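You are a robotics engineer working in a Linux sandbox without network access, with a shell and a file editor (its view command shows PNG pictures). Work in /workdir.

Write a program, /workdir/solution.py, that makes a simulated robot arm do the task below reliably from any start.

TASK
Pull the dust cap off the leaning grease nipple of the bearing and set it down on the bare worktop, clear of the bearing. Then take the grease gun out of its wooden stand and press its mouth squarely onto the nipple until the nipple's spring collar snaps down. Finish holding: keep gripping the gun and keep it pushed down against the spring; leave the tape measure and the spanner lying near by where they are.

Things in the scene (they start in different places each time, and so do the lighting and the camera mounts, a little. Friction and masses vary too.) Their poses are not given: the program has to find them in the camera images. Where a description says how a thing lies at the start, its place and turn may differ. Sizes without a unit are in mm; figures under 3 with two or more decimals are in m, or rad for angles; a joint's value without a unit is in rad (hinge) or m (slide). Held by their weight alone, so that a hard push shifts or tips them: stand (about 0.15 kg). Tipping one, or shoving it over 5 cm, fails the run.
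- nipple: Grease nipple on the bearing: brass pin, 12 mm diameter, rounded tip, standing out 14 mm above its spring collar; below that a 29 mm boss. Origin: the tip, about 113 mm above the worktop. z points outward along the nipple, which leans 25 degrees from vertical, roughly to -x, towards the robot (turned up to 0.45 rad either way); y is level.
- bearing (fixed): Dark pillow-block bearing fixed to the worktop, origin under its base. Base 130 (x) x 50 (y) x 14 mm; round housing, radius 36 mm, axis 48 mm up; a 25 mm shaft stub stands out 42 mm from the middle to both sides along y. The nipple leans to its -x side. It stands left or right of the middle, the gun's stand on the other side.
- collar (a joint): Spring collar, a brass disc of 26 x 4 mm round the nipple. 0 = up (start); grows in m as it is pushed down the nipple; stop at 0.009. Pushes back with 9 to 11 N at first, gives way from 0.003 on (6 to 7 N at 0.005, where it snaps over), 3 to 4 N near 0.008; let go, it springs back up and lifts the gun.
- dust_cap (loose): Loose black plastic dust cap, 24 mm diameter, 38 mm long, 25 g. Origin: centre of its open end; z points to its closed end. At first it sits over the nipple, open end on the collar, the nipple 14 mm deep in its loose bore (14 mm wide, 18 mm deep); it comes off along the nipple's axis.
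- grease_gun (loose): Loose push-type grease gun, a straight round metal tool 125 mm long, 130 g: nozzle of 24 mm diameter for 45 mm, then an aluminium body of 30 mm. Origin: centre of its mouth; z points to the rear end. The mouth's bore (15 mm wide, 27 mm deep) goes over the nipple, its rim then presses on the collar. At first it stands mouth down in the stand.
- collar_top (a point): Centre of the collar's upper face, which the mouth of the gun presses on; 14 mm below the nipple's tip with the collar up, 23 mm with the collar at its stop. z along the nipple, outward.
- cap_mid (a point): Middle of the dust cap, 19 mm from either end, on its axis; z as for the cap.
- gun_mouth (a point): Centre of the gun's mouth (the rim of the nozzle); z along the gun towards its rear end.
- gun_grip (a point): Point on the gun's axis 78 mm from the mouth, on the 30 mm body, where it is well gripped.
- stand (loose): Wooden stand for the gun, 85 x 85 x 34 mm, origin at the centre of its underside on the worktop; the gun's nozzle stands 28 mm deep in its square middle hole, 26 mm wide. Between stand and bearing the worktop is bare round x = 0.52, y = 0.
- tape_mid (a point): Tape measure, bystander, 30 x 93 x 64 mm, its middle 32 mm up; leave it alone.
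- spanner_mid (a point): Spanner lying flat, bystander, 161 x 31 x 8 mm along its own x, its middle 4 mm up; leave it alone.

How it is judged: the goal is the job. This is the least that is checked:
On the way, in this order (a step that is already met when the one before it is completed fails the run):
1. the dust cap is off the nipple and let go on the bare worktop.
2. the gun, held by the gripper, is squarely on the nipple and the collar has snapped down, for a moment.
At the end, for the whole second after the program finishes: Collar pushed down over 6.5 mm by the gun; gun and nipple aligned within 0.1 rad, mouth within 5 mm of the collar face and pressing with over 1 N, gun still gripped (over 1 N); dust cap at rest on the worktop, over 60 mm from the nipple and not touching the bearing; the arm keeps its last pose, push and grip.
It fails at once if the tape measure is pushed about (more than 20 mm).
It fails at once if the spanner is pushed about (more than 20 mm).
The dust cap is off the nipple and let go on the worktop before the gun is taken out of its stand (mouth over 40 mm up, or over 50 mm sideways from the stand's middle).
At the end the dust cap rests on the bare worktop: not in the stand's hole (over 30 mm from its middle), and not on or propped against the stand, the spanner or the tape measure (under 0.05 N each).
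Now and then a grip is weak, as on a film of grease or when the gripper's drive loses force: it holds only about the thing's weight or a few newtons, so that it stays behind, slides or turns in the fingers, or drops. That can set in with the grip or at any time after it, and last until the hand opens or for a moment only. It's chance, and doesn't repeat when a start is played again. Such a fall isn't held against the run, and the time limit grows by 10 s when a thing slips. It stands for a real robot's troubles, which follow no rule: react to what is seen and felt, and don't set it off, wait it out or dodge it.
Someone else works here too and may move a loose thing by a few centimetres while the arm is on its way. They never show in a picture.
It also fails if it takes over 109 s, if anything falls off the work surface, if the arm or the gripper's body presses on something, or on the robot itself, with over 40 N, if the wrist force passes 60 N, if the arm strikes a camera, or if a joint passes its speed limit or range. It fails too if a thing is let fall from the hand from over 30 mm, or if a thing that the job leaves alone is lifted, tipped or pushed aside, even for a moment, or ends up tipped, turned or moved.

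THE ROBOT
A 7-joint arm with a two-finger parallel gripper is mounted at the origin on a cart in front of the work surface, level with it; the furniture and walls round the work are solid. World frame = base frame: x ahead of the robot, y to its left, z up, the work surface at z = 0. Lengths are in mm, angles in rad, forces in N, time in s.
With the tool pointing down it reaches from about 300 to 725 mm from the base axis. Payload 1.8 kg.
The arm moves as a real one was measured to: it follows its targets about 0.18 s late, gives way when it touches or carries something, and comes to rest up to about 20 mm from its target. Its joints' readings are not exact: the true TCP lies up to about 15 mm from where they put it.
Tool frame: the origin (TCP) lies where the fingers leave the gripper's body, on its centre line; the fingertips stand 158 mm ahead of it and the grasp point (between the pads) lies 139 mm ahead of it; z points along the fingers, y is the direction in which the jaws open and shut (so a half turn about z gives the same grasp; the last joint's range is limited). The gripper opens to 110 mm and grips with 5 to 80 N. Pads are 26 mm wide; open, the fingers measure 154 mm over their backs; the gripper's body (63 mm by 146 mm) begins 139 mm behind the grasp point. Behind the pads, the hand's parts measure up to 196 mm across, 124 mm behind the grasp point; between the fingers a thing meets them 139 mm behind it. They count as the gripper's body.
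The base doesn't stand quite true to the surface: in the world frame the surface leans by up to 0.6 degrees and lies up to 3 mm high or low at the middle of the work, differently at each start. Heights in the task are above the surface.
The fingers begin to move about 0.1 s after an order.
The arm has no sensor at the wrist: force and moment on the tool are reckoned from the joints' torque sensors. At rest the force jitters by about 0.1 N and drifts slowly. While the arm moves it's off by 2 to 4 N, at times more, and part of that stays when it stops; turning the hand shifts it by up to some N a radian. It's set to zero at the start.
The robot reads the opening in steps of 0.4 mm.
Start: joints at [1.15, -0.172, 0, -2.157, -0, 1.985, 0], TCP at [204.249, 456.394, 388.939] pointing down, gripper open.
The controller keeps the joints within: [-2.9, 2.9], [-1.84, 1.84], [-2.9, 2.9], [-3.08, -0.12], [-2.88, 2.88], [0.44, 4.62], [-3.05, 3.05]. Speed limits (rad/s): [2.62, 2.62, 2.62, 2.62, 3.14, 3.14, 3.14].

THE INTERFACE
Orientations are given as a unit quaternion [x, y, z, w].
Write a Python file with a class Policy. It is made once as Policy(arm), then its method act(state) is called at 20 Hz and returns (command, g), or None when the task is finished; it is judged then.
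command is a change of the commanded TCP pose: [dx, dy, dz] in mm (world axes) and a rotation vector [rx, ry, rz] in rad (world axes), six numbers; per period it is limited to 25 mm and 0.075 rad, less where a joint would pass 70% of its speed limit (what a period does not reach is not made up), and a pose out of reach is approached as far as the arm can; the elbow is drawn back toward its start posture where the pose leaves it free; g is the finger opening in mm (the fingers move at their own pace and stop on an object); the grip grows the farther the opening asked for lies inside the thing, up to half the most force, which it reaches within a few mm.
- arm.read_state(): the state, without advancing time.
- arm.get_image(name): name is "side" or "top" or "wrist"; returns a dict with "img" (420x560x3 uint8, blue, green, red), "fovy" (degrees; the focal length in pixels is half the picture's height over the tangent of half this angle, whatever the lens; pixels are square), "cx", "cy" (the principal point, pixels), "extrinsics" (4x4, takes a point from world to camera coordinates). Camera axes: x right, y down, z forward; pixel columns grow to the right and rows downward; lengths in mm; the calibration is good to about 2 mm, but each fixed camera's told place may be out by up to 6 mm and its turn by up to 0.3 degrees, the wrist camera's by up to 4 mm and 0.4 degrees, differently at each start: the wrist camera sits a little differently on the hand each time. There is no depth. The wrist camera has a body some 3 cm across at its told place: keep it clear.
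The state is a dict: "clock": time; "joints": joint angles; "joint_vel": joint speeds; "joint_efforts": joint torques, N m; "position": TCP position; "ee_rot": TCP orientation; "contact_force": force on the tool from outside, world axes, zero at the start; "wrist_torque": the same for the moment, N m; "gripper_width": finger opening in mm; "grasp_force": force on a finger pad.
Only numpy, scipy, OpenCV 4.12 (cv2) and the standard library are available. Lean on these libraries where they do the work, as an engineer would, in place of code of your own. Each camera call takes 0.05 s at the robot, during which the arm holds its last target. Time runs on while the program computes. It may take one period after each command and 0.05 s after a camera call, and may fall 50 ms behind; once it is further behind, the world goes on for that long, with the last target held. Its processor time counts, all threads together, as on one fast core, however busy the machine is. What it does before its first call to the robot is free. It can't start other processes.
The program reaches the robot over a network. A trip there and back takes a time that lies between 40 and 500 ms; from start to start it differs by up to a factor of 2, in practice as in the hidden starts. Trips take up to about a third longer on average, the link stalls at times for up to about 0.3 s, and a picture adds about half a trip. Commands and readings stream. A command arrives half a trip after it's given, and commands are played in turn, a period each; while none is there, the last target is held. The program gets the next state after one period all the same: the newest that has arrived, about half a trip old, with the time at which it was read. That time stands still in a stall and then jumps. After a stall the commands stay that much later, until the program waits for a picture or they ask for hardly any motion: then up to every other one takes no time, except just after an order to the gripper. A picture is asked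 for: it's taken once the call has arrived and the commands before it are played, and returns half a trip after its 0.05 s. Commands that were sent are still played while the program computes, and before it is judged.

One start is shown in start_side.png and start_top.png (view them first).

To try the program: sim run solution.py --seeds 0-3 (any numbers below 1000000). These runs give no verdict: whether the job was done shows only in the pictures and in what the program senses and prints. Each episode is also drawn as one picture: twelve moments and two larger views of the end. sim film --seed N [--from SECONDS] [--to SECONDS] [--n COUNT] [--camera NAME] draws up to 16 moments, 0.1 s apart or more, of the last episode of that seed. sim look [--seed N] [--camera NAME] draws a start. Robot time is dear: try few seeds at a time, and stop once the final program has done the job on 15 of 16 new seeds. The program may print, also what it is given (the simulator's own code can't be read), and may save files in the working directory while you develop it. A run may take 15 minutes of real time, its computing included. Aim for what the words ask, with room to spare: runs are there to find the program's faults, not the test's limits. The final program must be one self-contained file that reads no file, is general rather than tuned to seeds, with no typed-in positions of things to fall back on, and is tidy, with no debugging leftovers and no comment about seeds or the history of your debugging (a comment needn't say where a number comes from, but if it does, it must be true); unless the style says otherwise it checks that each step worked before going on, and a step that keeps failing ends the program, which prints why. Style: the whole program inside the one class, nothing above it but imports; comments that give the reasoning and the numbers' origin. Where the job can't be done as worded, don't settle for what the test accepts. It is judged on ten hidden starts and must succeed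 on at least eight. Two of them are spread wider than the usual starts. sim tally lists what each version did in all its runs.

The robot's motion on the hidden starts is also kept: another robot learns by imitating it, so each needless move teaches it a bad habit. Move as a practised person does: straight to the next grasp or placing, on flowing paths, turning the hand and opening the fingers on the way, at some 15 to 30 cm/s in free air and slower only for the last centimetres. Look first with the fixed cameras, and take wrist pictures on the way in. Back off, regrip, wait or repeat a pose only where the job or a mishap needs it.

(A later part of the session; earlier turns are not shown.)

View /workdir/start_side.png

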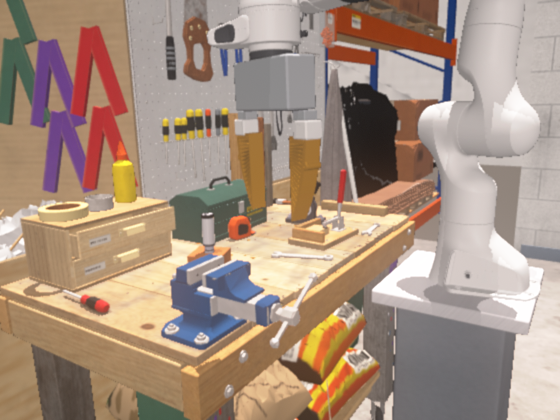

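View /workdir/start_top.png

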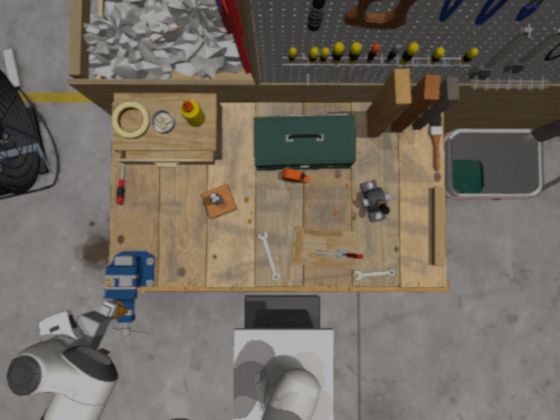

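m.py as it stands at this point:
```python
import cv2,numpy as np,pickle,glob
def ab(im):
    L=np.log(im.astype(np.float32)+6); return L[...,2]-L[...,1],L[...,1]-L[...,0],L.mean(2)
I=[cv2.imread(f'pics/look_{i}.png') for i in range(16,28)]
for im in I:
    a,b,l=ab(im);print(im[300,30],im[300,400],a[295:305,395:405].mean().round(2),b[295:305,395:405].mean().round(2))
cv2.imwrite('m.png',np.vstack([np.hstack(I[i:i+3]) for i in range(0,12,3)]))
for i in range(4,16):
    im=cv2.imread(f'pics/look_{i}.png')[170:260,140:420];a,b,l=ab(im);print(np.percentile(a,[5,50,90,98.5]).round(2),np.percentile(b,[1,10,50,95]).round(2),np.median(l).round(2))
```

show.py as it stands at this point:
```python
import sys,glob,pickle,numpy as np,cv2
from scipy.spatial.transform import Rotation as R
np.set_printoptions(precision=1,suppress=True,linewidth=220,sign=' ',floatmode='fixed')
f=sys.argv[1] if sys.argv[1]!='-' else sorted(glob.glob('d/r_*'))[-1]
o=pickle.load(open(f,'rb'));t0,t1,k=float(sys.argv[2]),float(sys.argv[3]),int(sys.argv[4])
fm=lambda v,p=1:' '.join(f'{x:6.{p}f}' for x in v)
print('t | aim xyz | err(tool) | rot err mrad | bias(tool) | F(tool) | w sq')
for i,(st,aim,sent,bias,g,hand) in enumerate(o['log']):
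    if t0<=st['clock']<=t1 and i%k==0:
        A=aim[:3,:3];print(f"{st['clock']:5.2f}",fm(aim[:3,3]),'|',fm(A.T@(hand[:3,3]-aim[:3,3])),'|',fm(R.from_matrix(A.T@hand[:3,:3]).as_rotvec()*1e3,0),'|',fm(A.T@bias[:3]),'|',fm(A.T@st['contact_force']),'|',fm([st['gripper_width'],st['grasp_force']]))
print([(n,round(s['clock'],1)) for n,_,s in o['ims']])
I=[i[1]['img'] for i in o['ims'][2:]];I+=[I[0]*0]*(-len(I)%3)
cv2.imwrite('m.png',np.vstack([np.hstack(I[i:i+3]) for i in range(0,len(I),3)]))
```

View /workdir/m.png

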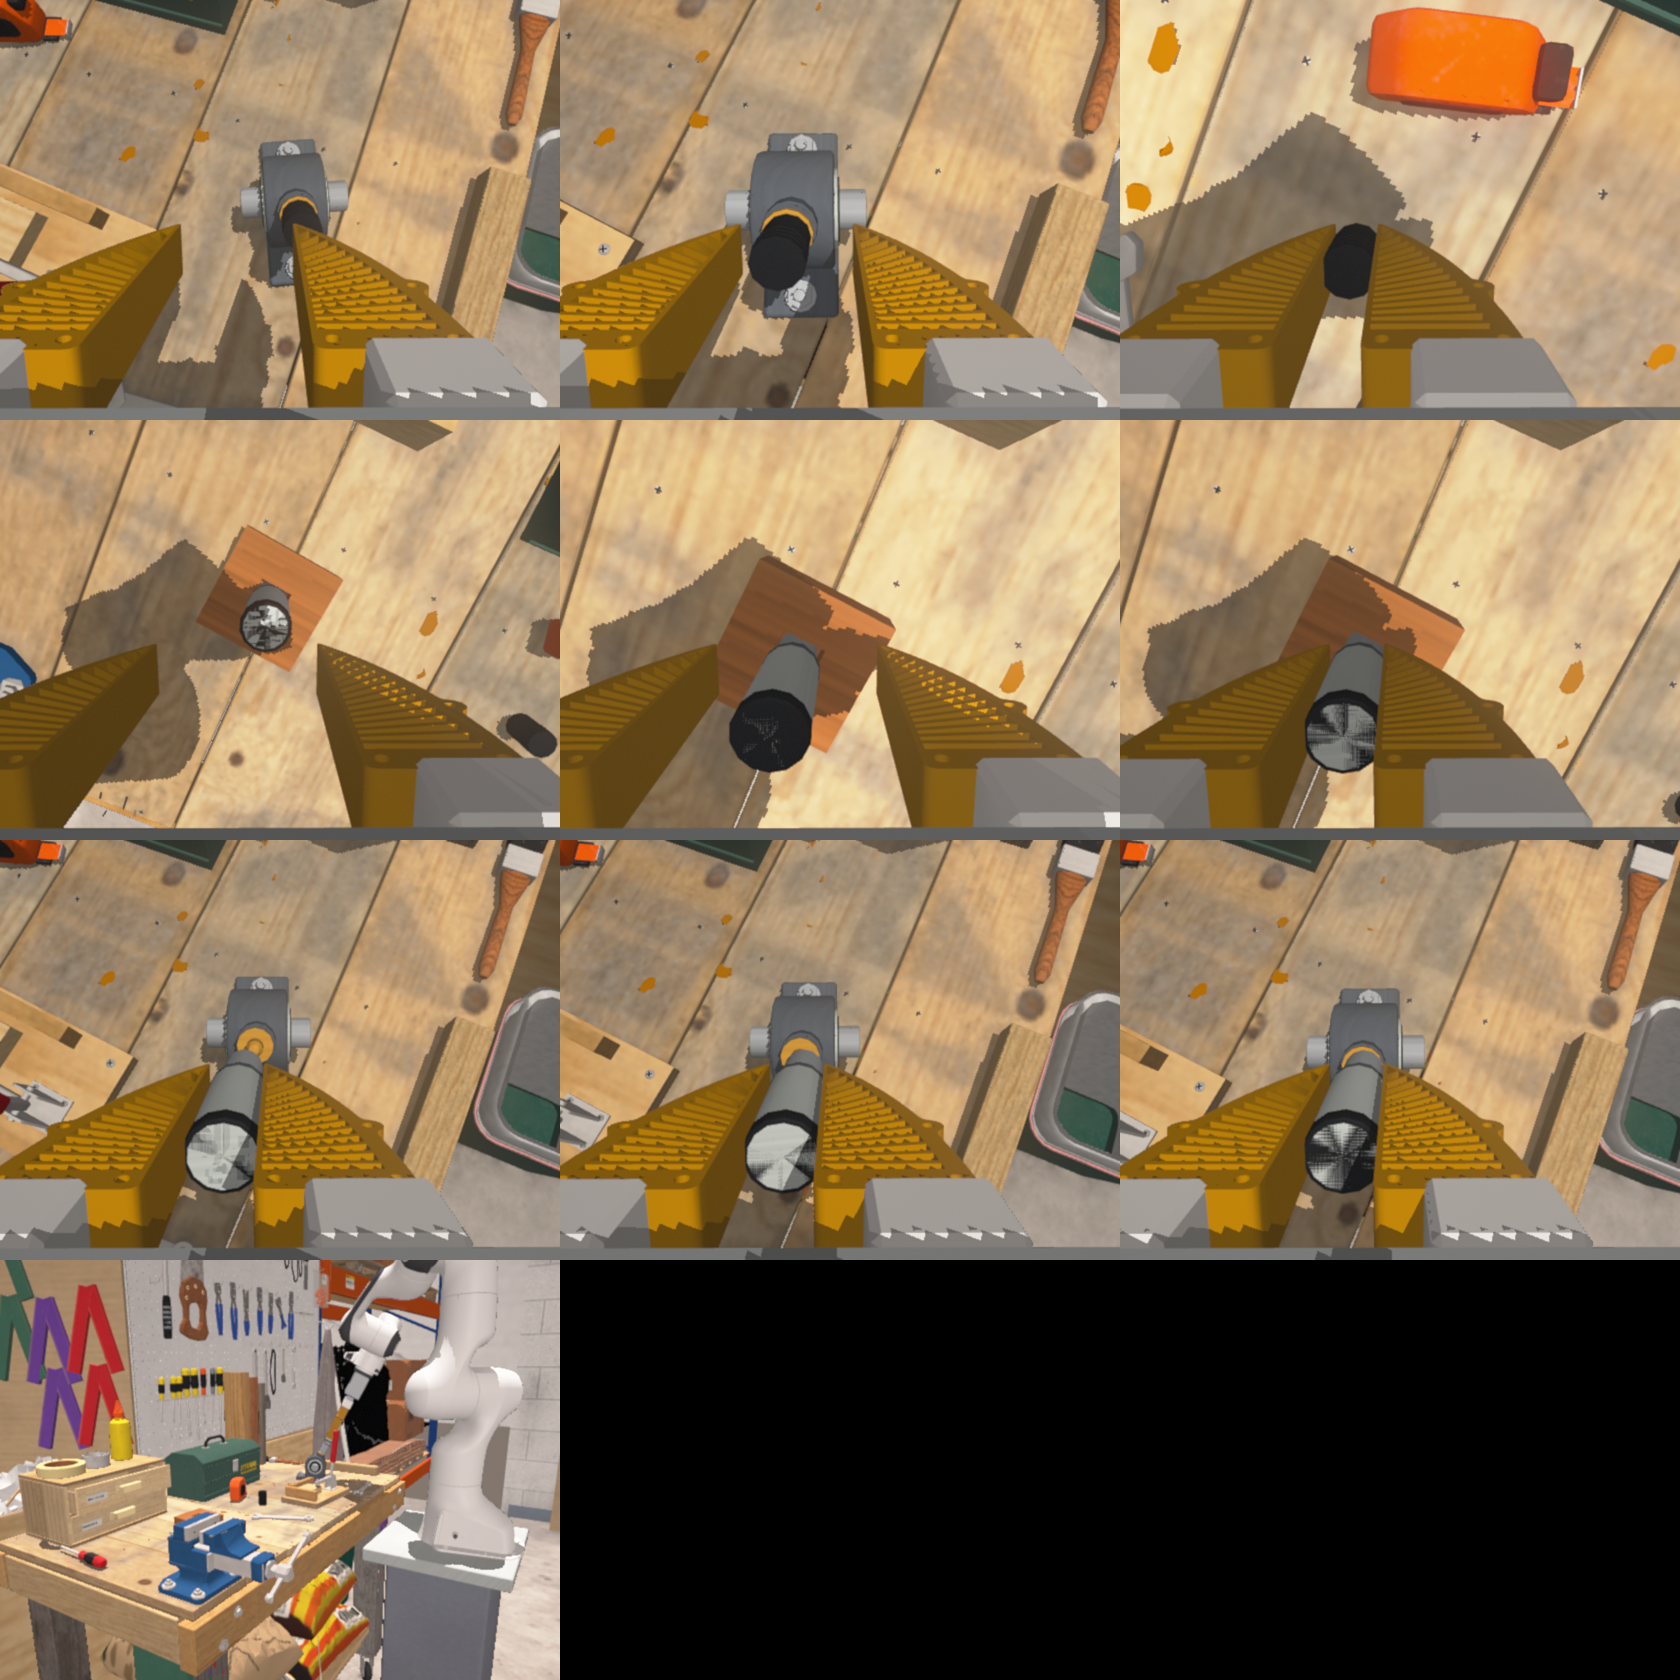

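```bash
cd /workdir; cat > m.py <<'E'
import cv2,numpy as np,pickle,glob
o=pickle.load(open(sorted(glob.glob('d/r_*'))[-1],'rb'))
I=[o['ims'][k][1]['img'][130:365,170:320] for k in (8,9,10)]
cv2.imwrite('m.png',cv2.resize(np.hstack(I),None,fx=4,fy=4,interpolation=cv2.INTER_CUBIC))
E
python3 m.py
```

View /workdir/m.png

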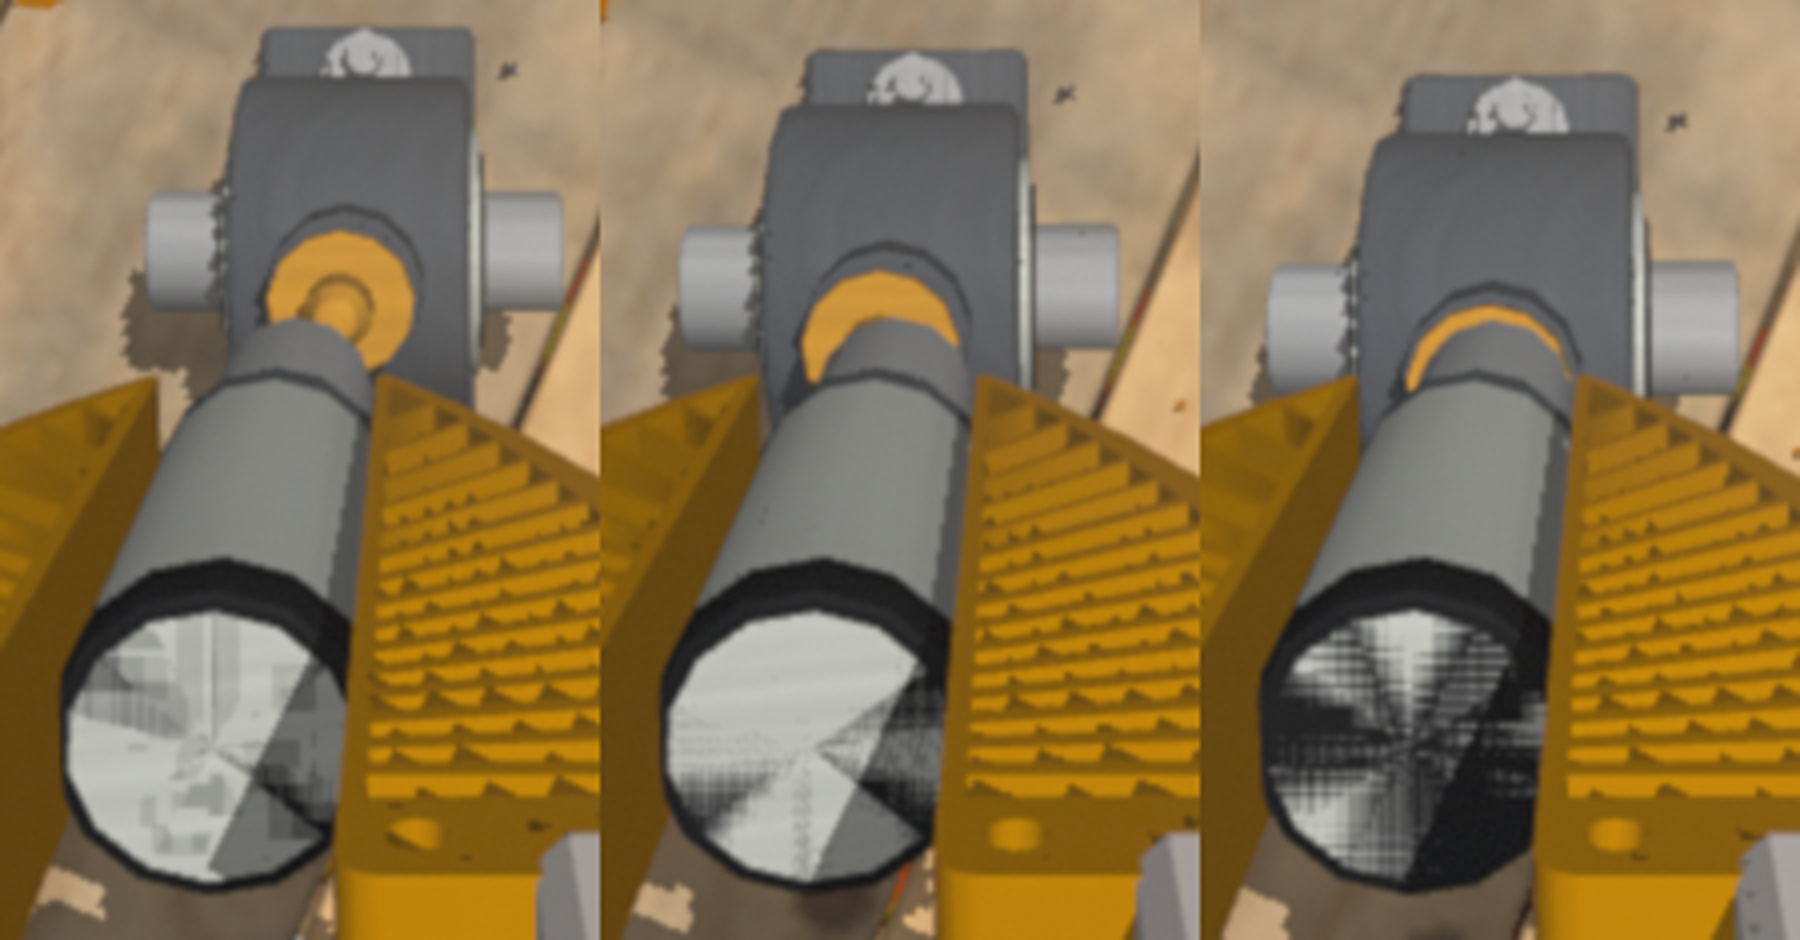

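```bash
cd /workdir; cat > solution.py <<'E'
import cv2
import numpy as np
from scipy.optimize import least_squares
from scipy.spatial.transform import Rotation


class Policy:
    """Takes the dust cap off a grease nipple, then presses a grease gun onto the nipple.

    Things are found by fitting their known outlines to the pictures: roughly in the top camera,
    then closely in the wrist camera, whose answer carries the arm's own error and so cancels it.
    Poses are 4x4 matrices in mm. The hand's frame is the tool frame moved to the grasp point.
    The job is a generator that yields once per control period.
    """

    PERIOD = 0.05
    UP = np.array((0.0, 0.0, 1.0))
    LEAN = np.radians(25)
    TIP = (113 - 48) / np.cos(LEAN)  # from the shaft's axis, 48 mm up, to the nipple's tip, 113 mm up
    MOUTH = 78  # from the gun's frame, which sits at its grip point, to its mouth
    COLLAR_UP, COLLAR_DOWN = -14, -23  # the collar's face, along the nipple from its tip
    BARE = np.array((520.0, 0.0))  # the middle of the patch that the task says is bare
    BENCH = ((330, 690), (-490, 500), (0,))  # the part of the worktop that is searched
    FAST, SLOW = 280, 60  # mm/s in free air and over the last centimetres
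    TRIES = 4

    def __init__(self, arm):
        self.arm = arm
        self.build_models()
        self.flip = self.pose(turn=(np.pi, 0, 0))  # a hand that faces a frame along its z axis
        self.to_tcp = self.pose((0, 0, -139))
        # "aim" is where the hand should be; "sent" is the controller's target, aim plus bias.
        self.sent = self.along(self.pose((204.249, 456.394, 388.939), (0, 0, 1.15)) @ self.flip, 139)
        self.aim = self.sent.copy()
        self.bias = np.zeros(6)
        self.history = [(-np.inf, self.sent)]
        self.lag = 0.5  # the arm's 0.18 s plus a round trip; measured anew on every fast move
        self.opening = 110.0
        self.camera = None  # camera from hand, as told
        self.mount = np.eye(4)  # its correction
        self.held = None  # pose in the hand of the thing it holds
        self.script = self.job()

    def act(self, state):
        self.read(state)
        try:
            next(self.script)
        except StopIteration:
            return None
        except RuntimeError as reason:
            self.say(f"giving up: {reason}")
            return None
        before = self.sent @ self.to_tcp
        change = self.gap(self.shifted(self.aim, self.bias) @ self.to_tcp, before)
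        # Stay inside the limits of 25 mm and 0.075 rad, since what is cut off is not made up.
        change /= max(1, np.linalg.norm(change[:3]) / 22, np.linalg.norm(change[3:]) / 0.06)
        self.sent = self.along(self.shifted(before, change), 139)
        self.history = self.history[-60:] + [(self.clock, self.sent)]
        return change, self.opening

    def read(self, state):
        self.clock, self.width, self.squeeze = state["clock"], state["gripper_width"], state["grasp_force"]
        self.force = np.array(state["contact_force"])
        self.hand = self.along(self.pose(state["position"], Rotation.from_quat(state["ee_rot"]).as_rotvec()), 139)

    def say(self, text):
        print(f"{self.clock:5.1f} s  {text}")

    # ---------------------------------------------------------------- the job

    def job(self):
        self.survey()
        self.cap_off = False
        failures = {}
        while True:
            step = self.remove_cap if not self.cap_off else self.take_gun if self.held is None else self.press_gun
            trouble = yield from step()
            if trouble:
                self.say(trouble)
                failures[step] = failures.get(step, 0) + 1
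                if failures[step] >= self.TRIES:
                    raise RuntimeError(f"{step.__name__} failed {self.TRIES} times")
            elif step == self.press_gun:
                return

    def survey(self):
        """Find bearing and stand from above, and the wrist camera's true place from the fingers."""
        top = self.first_top = self.picture("top")
        middle = self.pose((*self.BARE, 0))
        # Parallax depends on the place, so the whole bench is searched with the low parts only.
        nipple, _ = self.search(top, middle @ self.nipple_in_bearing, self.block[:1], (-0.35, 0, 0.35), 500)
        nipple, _ = self.search(top, nipple, self.capped, np.linspace(-0.45, 0.45, 7), 30)
        self.nipple, bearing_match = self.fit(top, nipple, self.capped, (10, 10, 1, 0.04, 0.01, 0.1), (3, 2))
        gun, _ = self.search(top, self.along(middle, 6 + self.MOUTH), self.stand, (-0.5, 0, 0.5), 500)
        gun, _ = self.search(top, gun, self.stand + self.gun_out, (-0.25, 0, 0.25), 30)
        self.gun, stand_match = self.fit(top, gun, self.stand + self.gun_out, (10, 10, 1, 0.01, 0.01, 0.1), (3, 2))
        if min(bearing_match, stand_match) < 0.4:
            raise RuntimeError("the top camera does not show the bearing and the stand")
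        self.nipple_from_top = self.nipple[:3, 3].copy()
        self.cap_place = self.gun_place = "home"

        shot = self.picture("wrist")
        shot["free"][:330, :490] = 1  # the fingers' tapered part, which is what is modelled
        seen, match = self.fit(shot, shot["hand"], self.fingers(), (2, 2, 2, 0.004, 0.004, 0.004), (14, 8, 4, 3))
        if match > 0.5:
            self.mount = np.linalg.inv(shot["hand"]) @ seen

    def remove_cap(self):
        trouble = yield from (self.pull_cap() if self.cap_place == "home" else self.recover_cap())
        if trouble or self.cap_off:
            return trouble
        # A little towards the bearing: the shorter way, and out of the arm's way at the stand.
        self.cap_spot = self.bare_spot(self.BARE + (0, np.copysign(25, self.nipple[1, 3])))
        if not (yield from self.set_down(self.cap_spot, self.cap_rest, self.cap_exit, 21)):
            return "the cap slipped out of the fingers"
        self.cap_off = True

    def pull_cap(self):
        """Grip the cap's upper half along the nipple's axis; the fingertips stay 9 mm above the collar."""
        def grip(back=0):
            return self.along(self.nipple, 14 + back) @ self.flip

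        self.opening = 60
        # Coming in from 145 mm out keeps the fingertips above the bench's tallest tools (195 mm).
        legs = [(grip(145), self.FAST)] if self.distance(grip(80)) > 150 else []
        yield from self.move(*legs, (grip(80), 200))
        shot = self.picture("wrist")
        rough, _ = self.search(shot, self.nipple, self.capped, (0,), 50)
        nipple, match = self.fit(shot, rough, self.capped, (10, 10, 10, 0.04, 0.015, 0.08))
        if match < 0.5:
            return "the wrist camera does not show the bearing"
        self.nipple = nipple
        self.top_to_arm = nipple[:3, 3] - self.nipple_from_top
        self.floor = nipple[2, 3] - 113
        cap = self.along(nipple, self.COLLAR_UP + 19)
        if self.cover(shot, cap, self.cap, "dark") < 0.4:
            self.cap_place = "lost"
            return "the cap is not on the nipple"
        if not (yield from self.reach_in(grip(), 50)):
            return "the fingers met something on the way to the cap"
        if not (yield from self.close_on(cap, 24)):
            return "no firm grip on the cap"
        self.cap_rest = self.pose((0, 0, 19))
        self.cap_exit = [(grip(22), 90), (grip(55), 160)]

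    def recover_cap(self):
        raise RuntimeError("cap lost")
        yield

    def take_gun(self):
        def grip(back=0):
            # Any turn suits a round gun; half the base's swing keeps the hand square to the bench's clutter.
            x, y, z = self.gun[:3, 3]
            return self.pose((x, y, z + back), (0, 0, np.arctan2(y, x) / 2)) @ self.flip

        if self.gun_place == "lost":
            raise RuntimeError("gun lost")
        parts = self.stand + self.gun_out if self.gun_place == "home" else self.gun_whole
        self.opening = 80
        if self.distance(grip()) > 60:
            # The fingertips come in 55 mm above the gun's rear end, which is 47 mm above the grip point.
            yield from self.move(*self.rise(90), *self.lane(grip(125)), (grip(100), 200))
            shot = self.picture("wrist")
            rough, _ = self.search(shot, self.gun, parts, np.linspace(-0.6, 0.6, 7), 90)
            gun, match = self.fit(shot, rough, parts, (10, 10, 10, 0.015, 0.015, 0.1))
            if match < 0.5 or self.cover(shot, gun, self.gun_out[1:], "grey") < 0.7:
                self.gun_place = "lost"
                return "the gun is not where it was"
            self.gun = gun
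            if not (yield from self.reach_in(grip(), 75)):
                return "the fingers met something on the way to the gun"
        else:
            yield from self.move((grip(), self.SLOW), smooth=0.25)

        # A last look, in case the stand was moved while the hand came down.
        shot = self.picture("wrist")
        rough, _ = self.search(shot, self.gun, parts, (0,), 50)
        gun, match = self.fit(shot, rough, parts, (5, 5, 5, 0.015, 0.015, 0.1))
        if match > 0.5:
            self.gun = gun
        miss = abs(self.apply(np.linalg.inv(self.hand), self.gun[:3, 3]))
        if match <= 0.5 or miss[1] > 22:
            yield from self.move((self.along(self.aim, -100), 150))
            return "the gun is not between the fingers"
        if miss[0] > 5 or miss[1] > 3:
            yield from self.move((grip(), self.SLOW), smooth=0.25)
            yield from self.settle(2.5)
        if not (yield from self.close_on(self.gun, 30)):
            return "no firm grip on the gun"

    def press_gun(self):
        def over(height):
            """The hand's pose that puts the mouth on the nipple's axis, this far beyond its tip."""
            return self.along(self.nipple, self.MOUTH + height) @ np.linalg.inv(self.held)

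        def mouth(hand):
            return self.apply(np.linalg.inv(self.nipple) @ hand @ self.held, (0, 0, -self.MOUTH))

        # Straight up for 100 mm: a gun that stays behind has left the fingers by then, so that
        # the stand is never dragged. 55 mm over the nipple leaves room for a gun that has slid.
        if self.distance(over(55)) > 60:
            legs = [(self.raised(25), 110), (self.raised(105), 220), *self.lane(over(75))]
            if not (yield from self.carry(*legs, (over(55), 150))):
                return self.lose_gun()
        for height in (55, 12):
            if height < 55:
                yield from self.move((over(30), 110), (over(height), self.SLOW), smooth=0.3)
            shot = self.picture("wrist")
            if self.empty():
                return self.lose_gun()
            if not self.look_at_gun(shot) or not self.look_at_nipple(shot, 30 if height == 55 else 0):
                yield from self.move((over(55), 100))
                return "gun and nipple do not show clearly"
        if np.hypot(*mouth(self.hand)[:2]) > 2:
            yield from self.move((over(7), 30), smooth=0.2)
            yield from self.settle(1.5, self.held @ (0, 0, -self.MOUTH, 1))

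        # The arm gives about 0.75 N/mm, so aiming 18 mm past the stop overcomes the spring's 11 N.
        axis, unloaded = self.nipple[:3, 2], self.force.copy()
        def push():
            return (self.force - unloaded) @ axis

        def blocked():
            return self.empty() or push() > (9 if mouth(self.hand)[2] > -8 else 24)

        def down():
            depth = mouth(self.hand)[2]
            return depth < self.COLLAR_DOWN + 3 and push() > 6 or depth < self.COLLAR_UP - 2 and push() > 19

        def slid():
            return mouth(self.hand)[2] < self.COLLAR_DOWN - 6

        if (yield from self.move((over(self.COLLAR_UP + 4), 30), (over(self.COLLAR_DOWN - 18), 45), smooth=0.2,
                                 until=lambda: blocked() or slid(), learn=lambda: mouth(self.hand)[2] > 0, skip=axis)):
            if not (yield from self.wait(self.lag + 0.2, until=down)):
                yield from self.move((over(self.COLLAR_DOWN - 40), 15), smooth=0.1,
                                     until=lambda: down() or blocked() or slid(), learn=None)
        yield from self.wait(0.15)
        before = self.held
        shot = self.picture("wrist")
        if self.empty():
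            return self.lose_gun()
        self.look_at_gun(shot)
        x, y, depth = mouth(self.hand)
        tilt = np.arccos(min(1, (self.hand @ self.held)[:3, 2] @ axis))
        slip = np.linalg.norm(self.gap(self.held, before)[:3])
        report = (f"mouth {-depth:.1f} mm down the nipple, {np.hypot(x, y):.1f} mm and {tilt:.3f} rad off its axis, "
                  f"push {push():.1f} N, grip {self.squeeze:.0f} N, slip {slip:.1f} mm")
        if down() and np.hypot(x, y) < 6 and tilt < 0.07 and self.squeeze > 15:
            self.say("collar down: " + report)
            return None
        yield from self.move((over(5), 60), (over(55), 120), learn=None)
        return "not seated: " + report

    def lose_gun(self):
        self.held = None
        self.gun_place = "lost"
        return "the gun slipped out of the fingers"

    def look_at_gun(self, shot):
        """Measure the gun in the fingers, which leave it free to slide and to turn about tool y."""
        shot = dict(shot, free=self.free_of(shot, self.fingers()[1:]))  # the far finger hides nothing
        spread = (6, 1, 10, 0.01, 0.1, 1e-3)
        gun, match = self.fit(shot, shot["hand"] @ self.held, self.gun_whole, spread, (12, 6, 3, 3))
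        if match > 0.45:
            self.held = np.linalg.inv(shot["hand"]) @ gun
        return match > 0.45

    def look_at_nipple(self, shot, radius):
        shot = dict(shot, free=self.free_of(shot, self.fingers(), (self.held, self.gun_whole)))
        parts = self.block + self.collar
        rough = self.search(shot, self.nipple, parts, (0,), radius)[0] if radius else self.nipple
        nipple, match = self.fit(shot, rough, parts, (5, 5, 3, 0.01, 0.01, 0.02), (8, 4, 3))
        if match > 0.5:
            self.nipple = nipple
        return match > 0.5

    # ---------------------------------------------------------------- gripping and placing

    def reach_in(self, grip, clear):
        """Get on the approach axis by `clear` mm short of the grip, then run in along it."""
        unloaded = self.force.copy()
        def bump():
            return (unloaded - self.force) @ grip[:3, 2] > 10  # well over the 2 to 4 N of error in motion

        if (yield from self.move((self.along(grip, -clear), 150), (self.along(grip, -15), 130), (grip, self.SLOW),
                                 smooth=0.3, until=bump)):
            yield from self.settle(3)
        if not bump():
            return True
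        yield from self.move((self.along(self.aim, -100), 150), learn=None)
        return False

    def close_on(self, thing, diameter):
        """Ask for 10 mm less than the diameter: the full 40 N, and a clear sign if the thing gets away."""
        wide, self.opening = self.opening, diameter - 10
        self.diameter = diameter
        yield from self.wait(self.lag + 0.7, until=lambda: self.squeeze > 25)
        if self.squeeze < 25 or abs(self.width - diameter) > 6:
            self.opening = wide
            yield from self.wait(self.lag + 0.2)
            return False
        # The pads centre the thing and square it up, leaving only its pitch about tool y.
        seen = np.linalg.inv(self.hand) @ thing
        self.held = self.pose(seen[:3, 3] * (1, 0, 1)) @ self.flip @ self.pose(turn=(0, np.arctan2(seen[0, 2], -seen[2, 2]), 0))
        return True

    def empty(self):
        return self.width < self.diameter - 8.5

    def carry(self, *legs):
        return (yield from self.move(*legs, until=self.empty))

    def set_down(self, spot, rest, exit_legs, _):
        def over(height):
            return self.pose((*(spot + self.top_to_arm[:2]), self.floor + height)) @ rest @ np.linalg.inv(self.held)

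        # The worktop's height is known to some 5 mm; aiming 6 mm into it presses with a few newtons.
        if (yield from self.carry(*exit_legs, *self.lane(over(65), exit_legs[-1][0]), (over(15), 180), (over(-6), self.SLOW))):
            unloaded = self.force[2]
            def landed():
                return self.force[2] - unloaded > 2.5 and 1 < self.hand[2, 3] - self.aim[2, 3] < 14
            if not (yield from self.wait(self.lag + 0.2, until=landed)):
                yield from self.move((over(-18), 20), smooth=0.1, until=landed, learn=None)
        lost, self.held, self.opening = self.empty(), None, 60
        if lost:
            self.cap_place = "lost"
        yield from self.wait(0.2)
        return not lost

    def bare_spot(self, wish):
        return wish

    # ---------------------------------------------------------------- motion

    def distance(self, target):
        return np.linalg.norm(target[:3, 3] - self.aim[:3, 3])

    def raised(self, height):
        return self.pose((0, 0, height)) @ self.aim

    def rise(self, height):
        """The leg that lifts the fingers out of whatever is round them, if they are low."""
        lift = self.floor + height - self.aim[2, 3]
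        return [(self.raised(lift), 200)] if lift > 0 else []

    def lane(self, goal, start=None):
        """Legs across the bench, bowed into the bare strip: tall tools stand nearer the robot."""
        start = self.aim if start is None else start
        change = self.gap(goal, start)
        legs = []
        if abs(change[1]) > 150:
            for share in (0.25, 0.7):
                via = self.shifted(start, change * share)
                via[0, 3] = max(via[0, 3], self.BARE[0] - 30)
                via[2, 3] = max(via[2, 3], start[2, 3] + change[2] * (min(1, share * 1.6) if change[2] > 0 else share ** 2))
                legs.append((via, self.FAST))
        return legs + [(goal, self.FAST)]

    def move(self, *legs, smooth=0.5, until=None, learn=lambda: True, skip=None):
        """Run through (pose, speed) legs without stopping; False if `until` cut the move short.

        Averaging the constant-speed polyline over `smooth` seconds rounds its corners and its ends.
        """
        start = self.aim
        knots = np.array([np.zeros(6)] + [self.gap(pose, start) for pose, _ in legs])
        steps = np.diff(knots, axis=0)
        spans = np.maximum(np.linalg.norm(steps[:, :3], axis=1) / [speed for _, speed in legs],
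                           np.linalg.norm(steps[:, 3:], axis=1) / 0.9)  # rad/s
        times = np.r_[0, np.cumsum(spans + 1e-3)]
        window = np.hanning(round(smooth / self.PERIOD) + 2)[1:-1]
        ticks = self.PERIOD * np.arange(2 - len(window), np.ceil(times[-1] / self.PERIOD) + len(window))
        for point in np.column_stack([np.convolve(np.interp(ticks, times, column), window / window.sum(), "valid")
                                      for column in knots.T]):
            if until and until():
                return False
            self.aim = self.shifted(start, point)
            if learn and learn():
                self.learn_bias(skip)
            yield
        return True

    def wait(self, seconds, until=None):
        end = self.clock + seconds
        while not (until and until()):
            if self.clock >= end:
                return False
            yield
        return True

    def settle(self, tolerance, point=(0, 0, 0, 1)):
        """Go on correcting until a point of the hand is within `tolerance` across the tool's axis."""
        end = self.clock + self.lag + 1.2
        while self.clock < end:
            miss = np.linalg.inv(self.aim) @ self.hand @ point - point
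            if np.hypot(*miss[:2]) < tolerance and abs(miss[2]) < 10:
                return
            self.learn_bias()
            yield

    def learn_bias(self, skip=None):
        """Learn how far the arm stays off its target, through sag and friction, to aim off by as much.

        The reading is compared with the target one lag ago. While the target moves, a miss along
        its way tells the lag rather than the bias, and a miss across it counts less with speed.
        """
        def sent(ago):
            return next((pose for time, pose in reversed(self.history) if time <= self.clock - ago), self.history[0][1])

        lever = np.repeat((1, 150), 3)  # mm per rad, to weigh turns against shifts
        miss = (self.gap(sent(self.lag), self.hand) - self.bias) * lever
        way = self.gap(sent(self.lag - 0.2), sent(self.lag + 0.2)) * lever
        length = np.linalg.norm(way)
        if length > 70:
            self.lag = np.clip(self.lag + 0.15 * 0.4 * (miss @ way) / length ** 2, 0.2, 1.0)
        miss -= way * (miss @ way) / (length ** 2 + 6 ** 2)
        if skip is not None:
            miss[:3] -= skip * (miss[:3] @ skip)
        gain = 0.12 / (1 + (length / 35) ** 2)
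        self.bias = np.clip(self.bias * lever + gain * miss, -20, 20) / lever

    # ---------------------------------------------------------------- geometry

    @staticmethod
    def pose(place=(0, 0, 0), turn=(0, 0, 0)):
        matrix = np.eye(4)
        matrix[:3, :3] = Rotation.from_rotvec(turn).as_matrix()
        matrix[:3, 3] = place
        return matrix

    @staticmethod
    def apply(pose, points):
        return np.asarray(points, float) @ pose[:3, :3].T + pose[:3, 3]

    @staticmethod
    def gap(goal, start):
        """Shift and rotation vector, in world axes, that lead from start to goal."""
        return np.r_[goal[:3, 3] - start[:3, 3], Rotation.from_matrix(goal[:3, :3] @ start[:3, :3].T).as_rotvec()]

    def shifted(self, pose, change):
        moved = self.pose(pose[:3, 3] + change[:3], change[3:])
        moved[:3, :3] = moved[:3, :3] @ pose[:3, :3]
        return moved

    def along(self, pose, distance):
        return pose @ self.pose((0, 0, distance))

    @staticmethod
    def box(xs, ys, zs):
        return np.array([(x, y, z) for x in xs for y in ys for z in zs], float)

    @staticmethod
    def rings(*stations):
        turn = np.linspace(0, 2 * np.pi, 32, endpoint=False)
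        return np.vstack([np.c_[r * np.cos(turn), r * np.sin(turn), np.full(32, z)] for r, z in stations])

    def build_models(self):
        """A model lists convex parts from back to front, each with the colour cue that sets it off.

        Sizes are the task's, except the housing's width and the gun's black end ring, which are
        read from wrist pictures. The bearing is given in the nipple's frame, the stand in the gun's.
        """
        self.nipple_in_bearing = self.along(self.pose((0, 0, 48), (0, -self.LEAN, 0)), self.TIP)
        base = np.linalg.inv(self.nipple_in_bearing)
        shaft = base @ self.pose((0, 0, 48), (np.pi / 2, 0, 0))
        self.block = [("grey", self.apply(base, self.box((-65, 65), (-25, 25), (0, 13)))),
                      ("grey", self.apply(shaft, self.rings((12.5, -42), (12.5, 42)))),
                      ("grey", self.apply(shaft, self.rings((34, -22), (36, -20), (36, 20), (34, 22))))]
        self.collar = [("yellow", self.rings((13, -18), (13, -14)))]
        self.capped = self.block + self.collar + [("dark", self.rings((12, -14), (12, 24)))]
        self.cap = [("dark", self.rings((12, -19), (12, 19)))]
        body = [("grey", self.rings((15, -33), (15, 47))), ("dark", self.rings((15.3, 40), (15.3, 47)))]
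        self.gun_whole = [("grey", self.rings((12, -78), (12, -33)))] + body
        self.gun_out = [("grey", self.rings((12, -50), (12, -33)))] + body  # what shows above the stand
        self.stand = [("orange", self.box((-42.5, 42.5), (-42.5, 42.5), (-84, -50)))]

    def fingers(self):
        """Two wedges, 26 mm wide, as (place along the tool, thickness) fitted to wrist pictures."""
        profile = ((19, 0), (19, 0.2), (-14, 17.6), (-47, 29.5), (-81, 37.6), (-81, 0))
        return [("yellow", np.array([(x, side * (self.width / 2 + back), z) for x in (-13, 13) for z, back in profile]))
                for side in (-1, 1)]

    # ---------------------------------------------------------------- vision

    def picture(self, name):
        raw = self.arm.get_image(name)
        self.read(self.arm.read_state())
        shot = self.develop(raw)
        if name == "wrist":
            if self.camera is None:  # the first one is taken with the arm at rest
                self.camera = shot["E"] @ self.hand
            shot["hand"] = np.linalg.inv(shot["E"]) @ self.camera  # the hand at the moment of the picture
            shot["E"] = self.camera @ self.mount @ np.linalg.inv(shot["hand"])
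            shot["free"] = self.free_of(shot, self.fingers())
        else:
            shot["free"] = self.paint(shot, np.eye(4), [(None, self.box(*self.BENCH))])
        return shot

    @staticmethod
    def develop(raw):
        """Cues from 0 to 1. Ratios of colours are the same in sun and shadow.

        In logarithms, wood has red over blue by about 0.35 and metal by 0; red over green is 0.15
        for wood, 0.4 for the stand and more for the tape; green over blue is over 0.6 for brass.
        """
        colour = raw["img"].astype(np.float32)
        blue, green, red = cv2.split(cv2.log(cv2.GaussianBlur(colour, (0, 0), 0.7) + 6))
        focal = colour.shape[0] / 2 / np.tan(np.radians(raw["fovy"]) / 2)
        return {"K": np.array([[focal, 0, raw["cx"]], [0, focal, raw["cy"]], [0, 0, 1]]),
                "E": np.array(raw["extrinsics"]), "colour": colour,
                "grey": np.clip((0.3 - (red - blue)) / 0.3, 0, 1) * (red - green > -0.25),
                "orange": np.clip((red - green - 0.18) / 0.17, 0, 1) * (red - green < 0.6),
                "yellow": np.clip((green - blue - 0.1) / 0.6, 0, 1),
                "dark": np.clip((4.6 - green) / 1.2, 0, 1)}

    def free_of(self, shot, fingers, load=None):
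        """Mask of the wrist picture that the hand and its load leave in view."""
        hidden = self.paint(shot, shot["hand"], fingers)
        if load:
            hidden |= self.paint(shot, shot["hand"] @ load[0], load[1])
        hidden[365 if len(fingers) == 1 else 335:] = 1  # the gripper's body and the fingers' roots
        return 1 - cv2.dilate(hidden, np.ones((7, 7)))

    def project(self, shot, pose, points):
        rays = self.apply(shot["E"] @ pose, points) @ shot["K"].T
        return rays[:, :2] / np.maximum(rays[:, 2:], 1)

    def paint(self, shot, pose, parts):
        mask = np.zeros(shot["grey"].shape, np.uint8)
        for _, points in parts:
            hull = cv2.convexHull(np.round(self.project(shot, pose, points) * 8).astype(np.int32))
            cv2.fillConvexPoly(mask, hull, 1, shift=3)
        return mask

    def cover(self, shot, pose, parts, cue):
        """Mean of a cue over what shows of the parts."""
        return cv2.mean(shot[cue], self.paint(shot, pose, parts) & shot["free"])[0]

    def search(self, shot, pose, parts, turns, radius):
        """Slide and turn the silhouette over the worktop; best is full of its cue with none round it."""
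        def shrink(image):
            return cv2.copyMakeBorder(cv2.resize(image, None, fx=0.5, fy=0.5, interpolation=cv2.INTER_AREA),
                                      *[60] * 4, cv2.BORDER_CONSTANT)

        kind = parts[0][0]
        cue = shrink((shot[kind] - 0.5) * shot["free"])
        camera = np.linalg.inv(shot["E"])
        origin = self.project(shot, pose, [(0, 0, 0)])[0]
        scale = shot["K"][0, 0] / self.apply(shot["E"], pose[:3, 3])[2] / 2
        span, band = int(radius * scale), max(2, int(8 * scale))
        found, best = pose, -1
        for turn in turns:
            trial = self.shifted(pose, np.array((0, 0, 0, 0, 0, turn)))
            body = self.paint(shot, trial, parts)
            if kind == "orange":
                body &= 1 - self.paint(shot, trial, parts[1:])
            body = shrink(body)
            if not body.any():
                continue
            halo = cv2.dilate(body, np.ones((2 * band + 1,) * 2)) - body
            u, v, w, h = cv2.boundingRect(halo)
            template = (body / body.sum() - halo / halo.sum())[v:v + h, u:u + w].astype(np.float32)
            left, top = max(u - span, 0), max(v - span, 0)
            _, score, _, (du, dv) = cv2.minMaxLoc(cv2.matchTemplate(cue[top:v + h + span, left:u + w + span], template, cv2.TM_CCORR))
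            if score > best:
                ray = camera[:3, :3] @ np.linalg.solve(shot["K"], np.r_[origin + 2 * np.array((left + du - u, top + dv - v)), 1])
                trial[:3, 3] = camera[:3, 3] + ray * (pose[2, 3] - camera[2, 3]) / ray[2]
                found, best = trial, score
        return found, best

    def outline(self, shot, pose, parts):
        """For each part: its cue, model points every 3 pixels of its visible outline, and their normals."""
        covers = [cv2.dilate(self.paint(shot, pose, [part]), np.ones((3, 3))) for part in parts]
        rows, columns = shot["free"].shape
        for i, (kind, points) in enumerate(parts):
            pixels = self.project(shot, pose, points)
            ring = cv2.convexHull(pixels.astype(np.float32), returnPoints=False).ravel()
            ring = np.r_[ring, ring[0]]
            sides = np.diff(pixels[ring], axis=0)
            lengths = np.linalg.norm(sides, axis=1) + 1e-9
            run = np.r_[0, np.cumsum(lengths)]
            marks = np.arange(1.5, min(run[-1], 3000), 3)
            spots = np.column_stack([np.interp(marks, run, column) for column in points[ring].T])
            normals = (sides / lengths[:, None])[np.searchsorted(run, marks) - 1][:, ::-1] * (1, -1)
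            u, v = np.round(self.project(shot, pose, spots)).astype(int).T
            keep = (u > 2) & (v > 2) & (u < columns - 3) & (v < rows - 3)
            u, v = u * keep, v * keep
            keep &= shot["free"][v, u] > 0
            for j, cover in enumerate(covers):
                if j > i or j < i and parts[j][0] == kind:  # hidden, or no contrast
                    keep &= cover[v, u] == 0
            if keep.any():
                yield kind, spots[keep], normals[keep]

    @staticmethod
    def edges(shot, kind, pixels, normals, reach):
        """Along each normal, where the cue falls most, and whether it falls clearly.

        Cues are not linear in the blur, so the raw colour's gradient gives the fraction of a pixel.
        """
        offsets = np.arange(-reach - 1, reach + 1.1, 0.5)
        grid = (pixels[:, None] + normals[:, None] * offsets[:, None]).astype(np.float32)
        cue, colour = (cv2.remap(shot[name], grid, None, cv2.INTER_LINEAR, borderMode=cv2.BORDER_REPLICATE)
                       for name in (kind, "colour"))
        offsets = offsets[2:-2]
        fall = cue[:, :-4] - cue[:, 4:]
        best = np.argmax(fall * (1 - 0.5 * (offsets / reach) ** 2), axis=1)
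        weight = np.sum((colour[:, 1:-3] - colour[:, 3:-1]) ** 2, axis=2) * (abs(offsets - offsets[best, None]) < 1.8) + 1e-9
        return pixels + normals * (weight @ offsets / weight.sum(axis=1))[:, None], fall[np.arange(len(best)), best] > 0.12

    def fit(self, shot, pose, parts, spread, reaches=(10, 5, 3, 3)):
        """Pull the outline onto the edges within shrinking reaches (pixels).

        `spread` says how far the pose may be out, in mm and rad about its own axes.
        Returns the pose and the share of the outline that lies on an edge.
        """
        def placed(x):
            return pose @ self.pose(x[:3] * spread[:3], x[3:] * spread[3:])

        def misses(x):
            return np.sum((self.project(shot, placed(x), spots) - marks) * normals, axis=1)

        def residuals(x):  # bounded, so that stray edges lose their pull
            miss = misses(x)[clear]
            return np.r_[0.5 * miss / (1 + 2 * abs(miss) / reach), x]

        x = np.zeros(6)
        for reach in reaches:
            found = [(spots, normals, *self.edges(shot, kind, self.project(shot, placed(x), spots), normals, reach))
                     for kind, spots, normals in self.outline(shot, placed(x), parts)]
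            if not found:
                return pose, 0.0
            spots, normals, marks, clear = (np.concatenate(column) for column in zip(*found))
            x = least_squares(residuals, x, method="lm", max_nfev=40, ftol=1e-3).x
        return placed(x), np.sum(clear & (abs(misses(x)) < 1.5)) / len(clear)
E
cat > ov.py <<'E'
# overlay the fits of a logged run
import sys,glob,pickle,numpy as np,cv2
from solution import Policy
from scipy.spatial.transform import Rotation as R
np.set_printoptions(precision=1,suppress=True,linewidth=200)
f=sys.argv[1] if sys.argv[1]!='-' else sorted(glob.glob('d/r_*'))[-1]
o=pickle.load(open(f,'rb'));P=Policy(None);z=2
sel=[int(a) for a in sys.argv[2:]] or range(2,len(o['ims']))
I={k:cv2.resize(o['ims'][k][1]['img'],None,fx=z,fy=z,interpolation=cv2.INTER_CUBIC) for k in sel}
for k,T0,(T,q),parts,E,K,hand,a,kw in o['fits']:
    if k not in I: continue
    print(k,round(o['ims'][k][2]['clock'],1),[p[0][0] for p in parts],T0[:3,3],'->',T[:3,3],R.from_matrix(T[:3,:3]).as_euler('ZYX',degrees=True),round(q,2),'' if hand is None else (np.linalg.inv(hand)@T)[:3,3])
    sh=dict(E=E,K=K,grey=np.zeros((420,560)),free=np.ones((420,560),np.uint8))
    for kind,sp,_ in P.outline(sh,T,parts):
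        for p in P.project(sh,T,sp): cv2.circle(I[k],tuple(np.round((p+.5)*z-.5).astype(int)),1,(0,255,0),-1)
J=[I[k][60:760,260:820] if o['ims'][k][0]=='wrist' else I[k][100:800,280:840] for k in sel];J+=[J[0]*0]*(-len(J)%3)
cv2.imwrite('m.png',np.vstack([np.hstack(J[i:i+3]) for i in range(0,len(J),3)]))
E
cat solution.py harness.py > dev.py; sim run dev.py --seeds 0; python3 show.py - 2 40 3; python3 ov.py -
```

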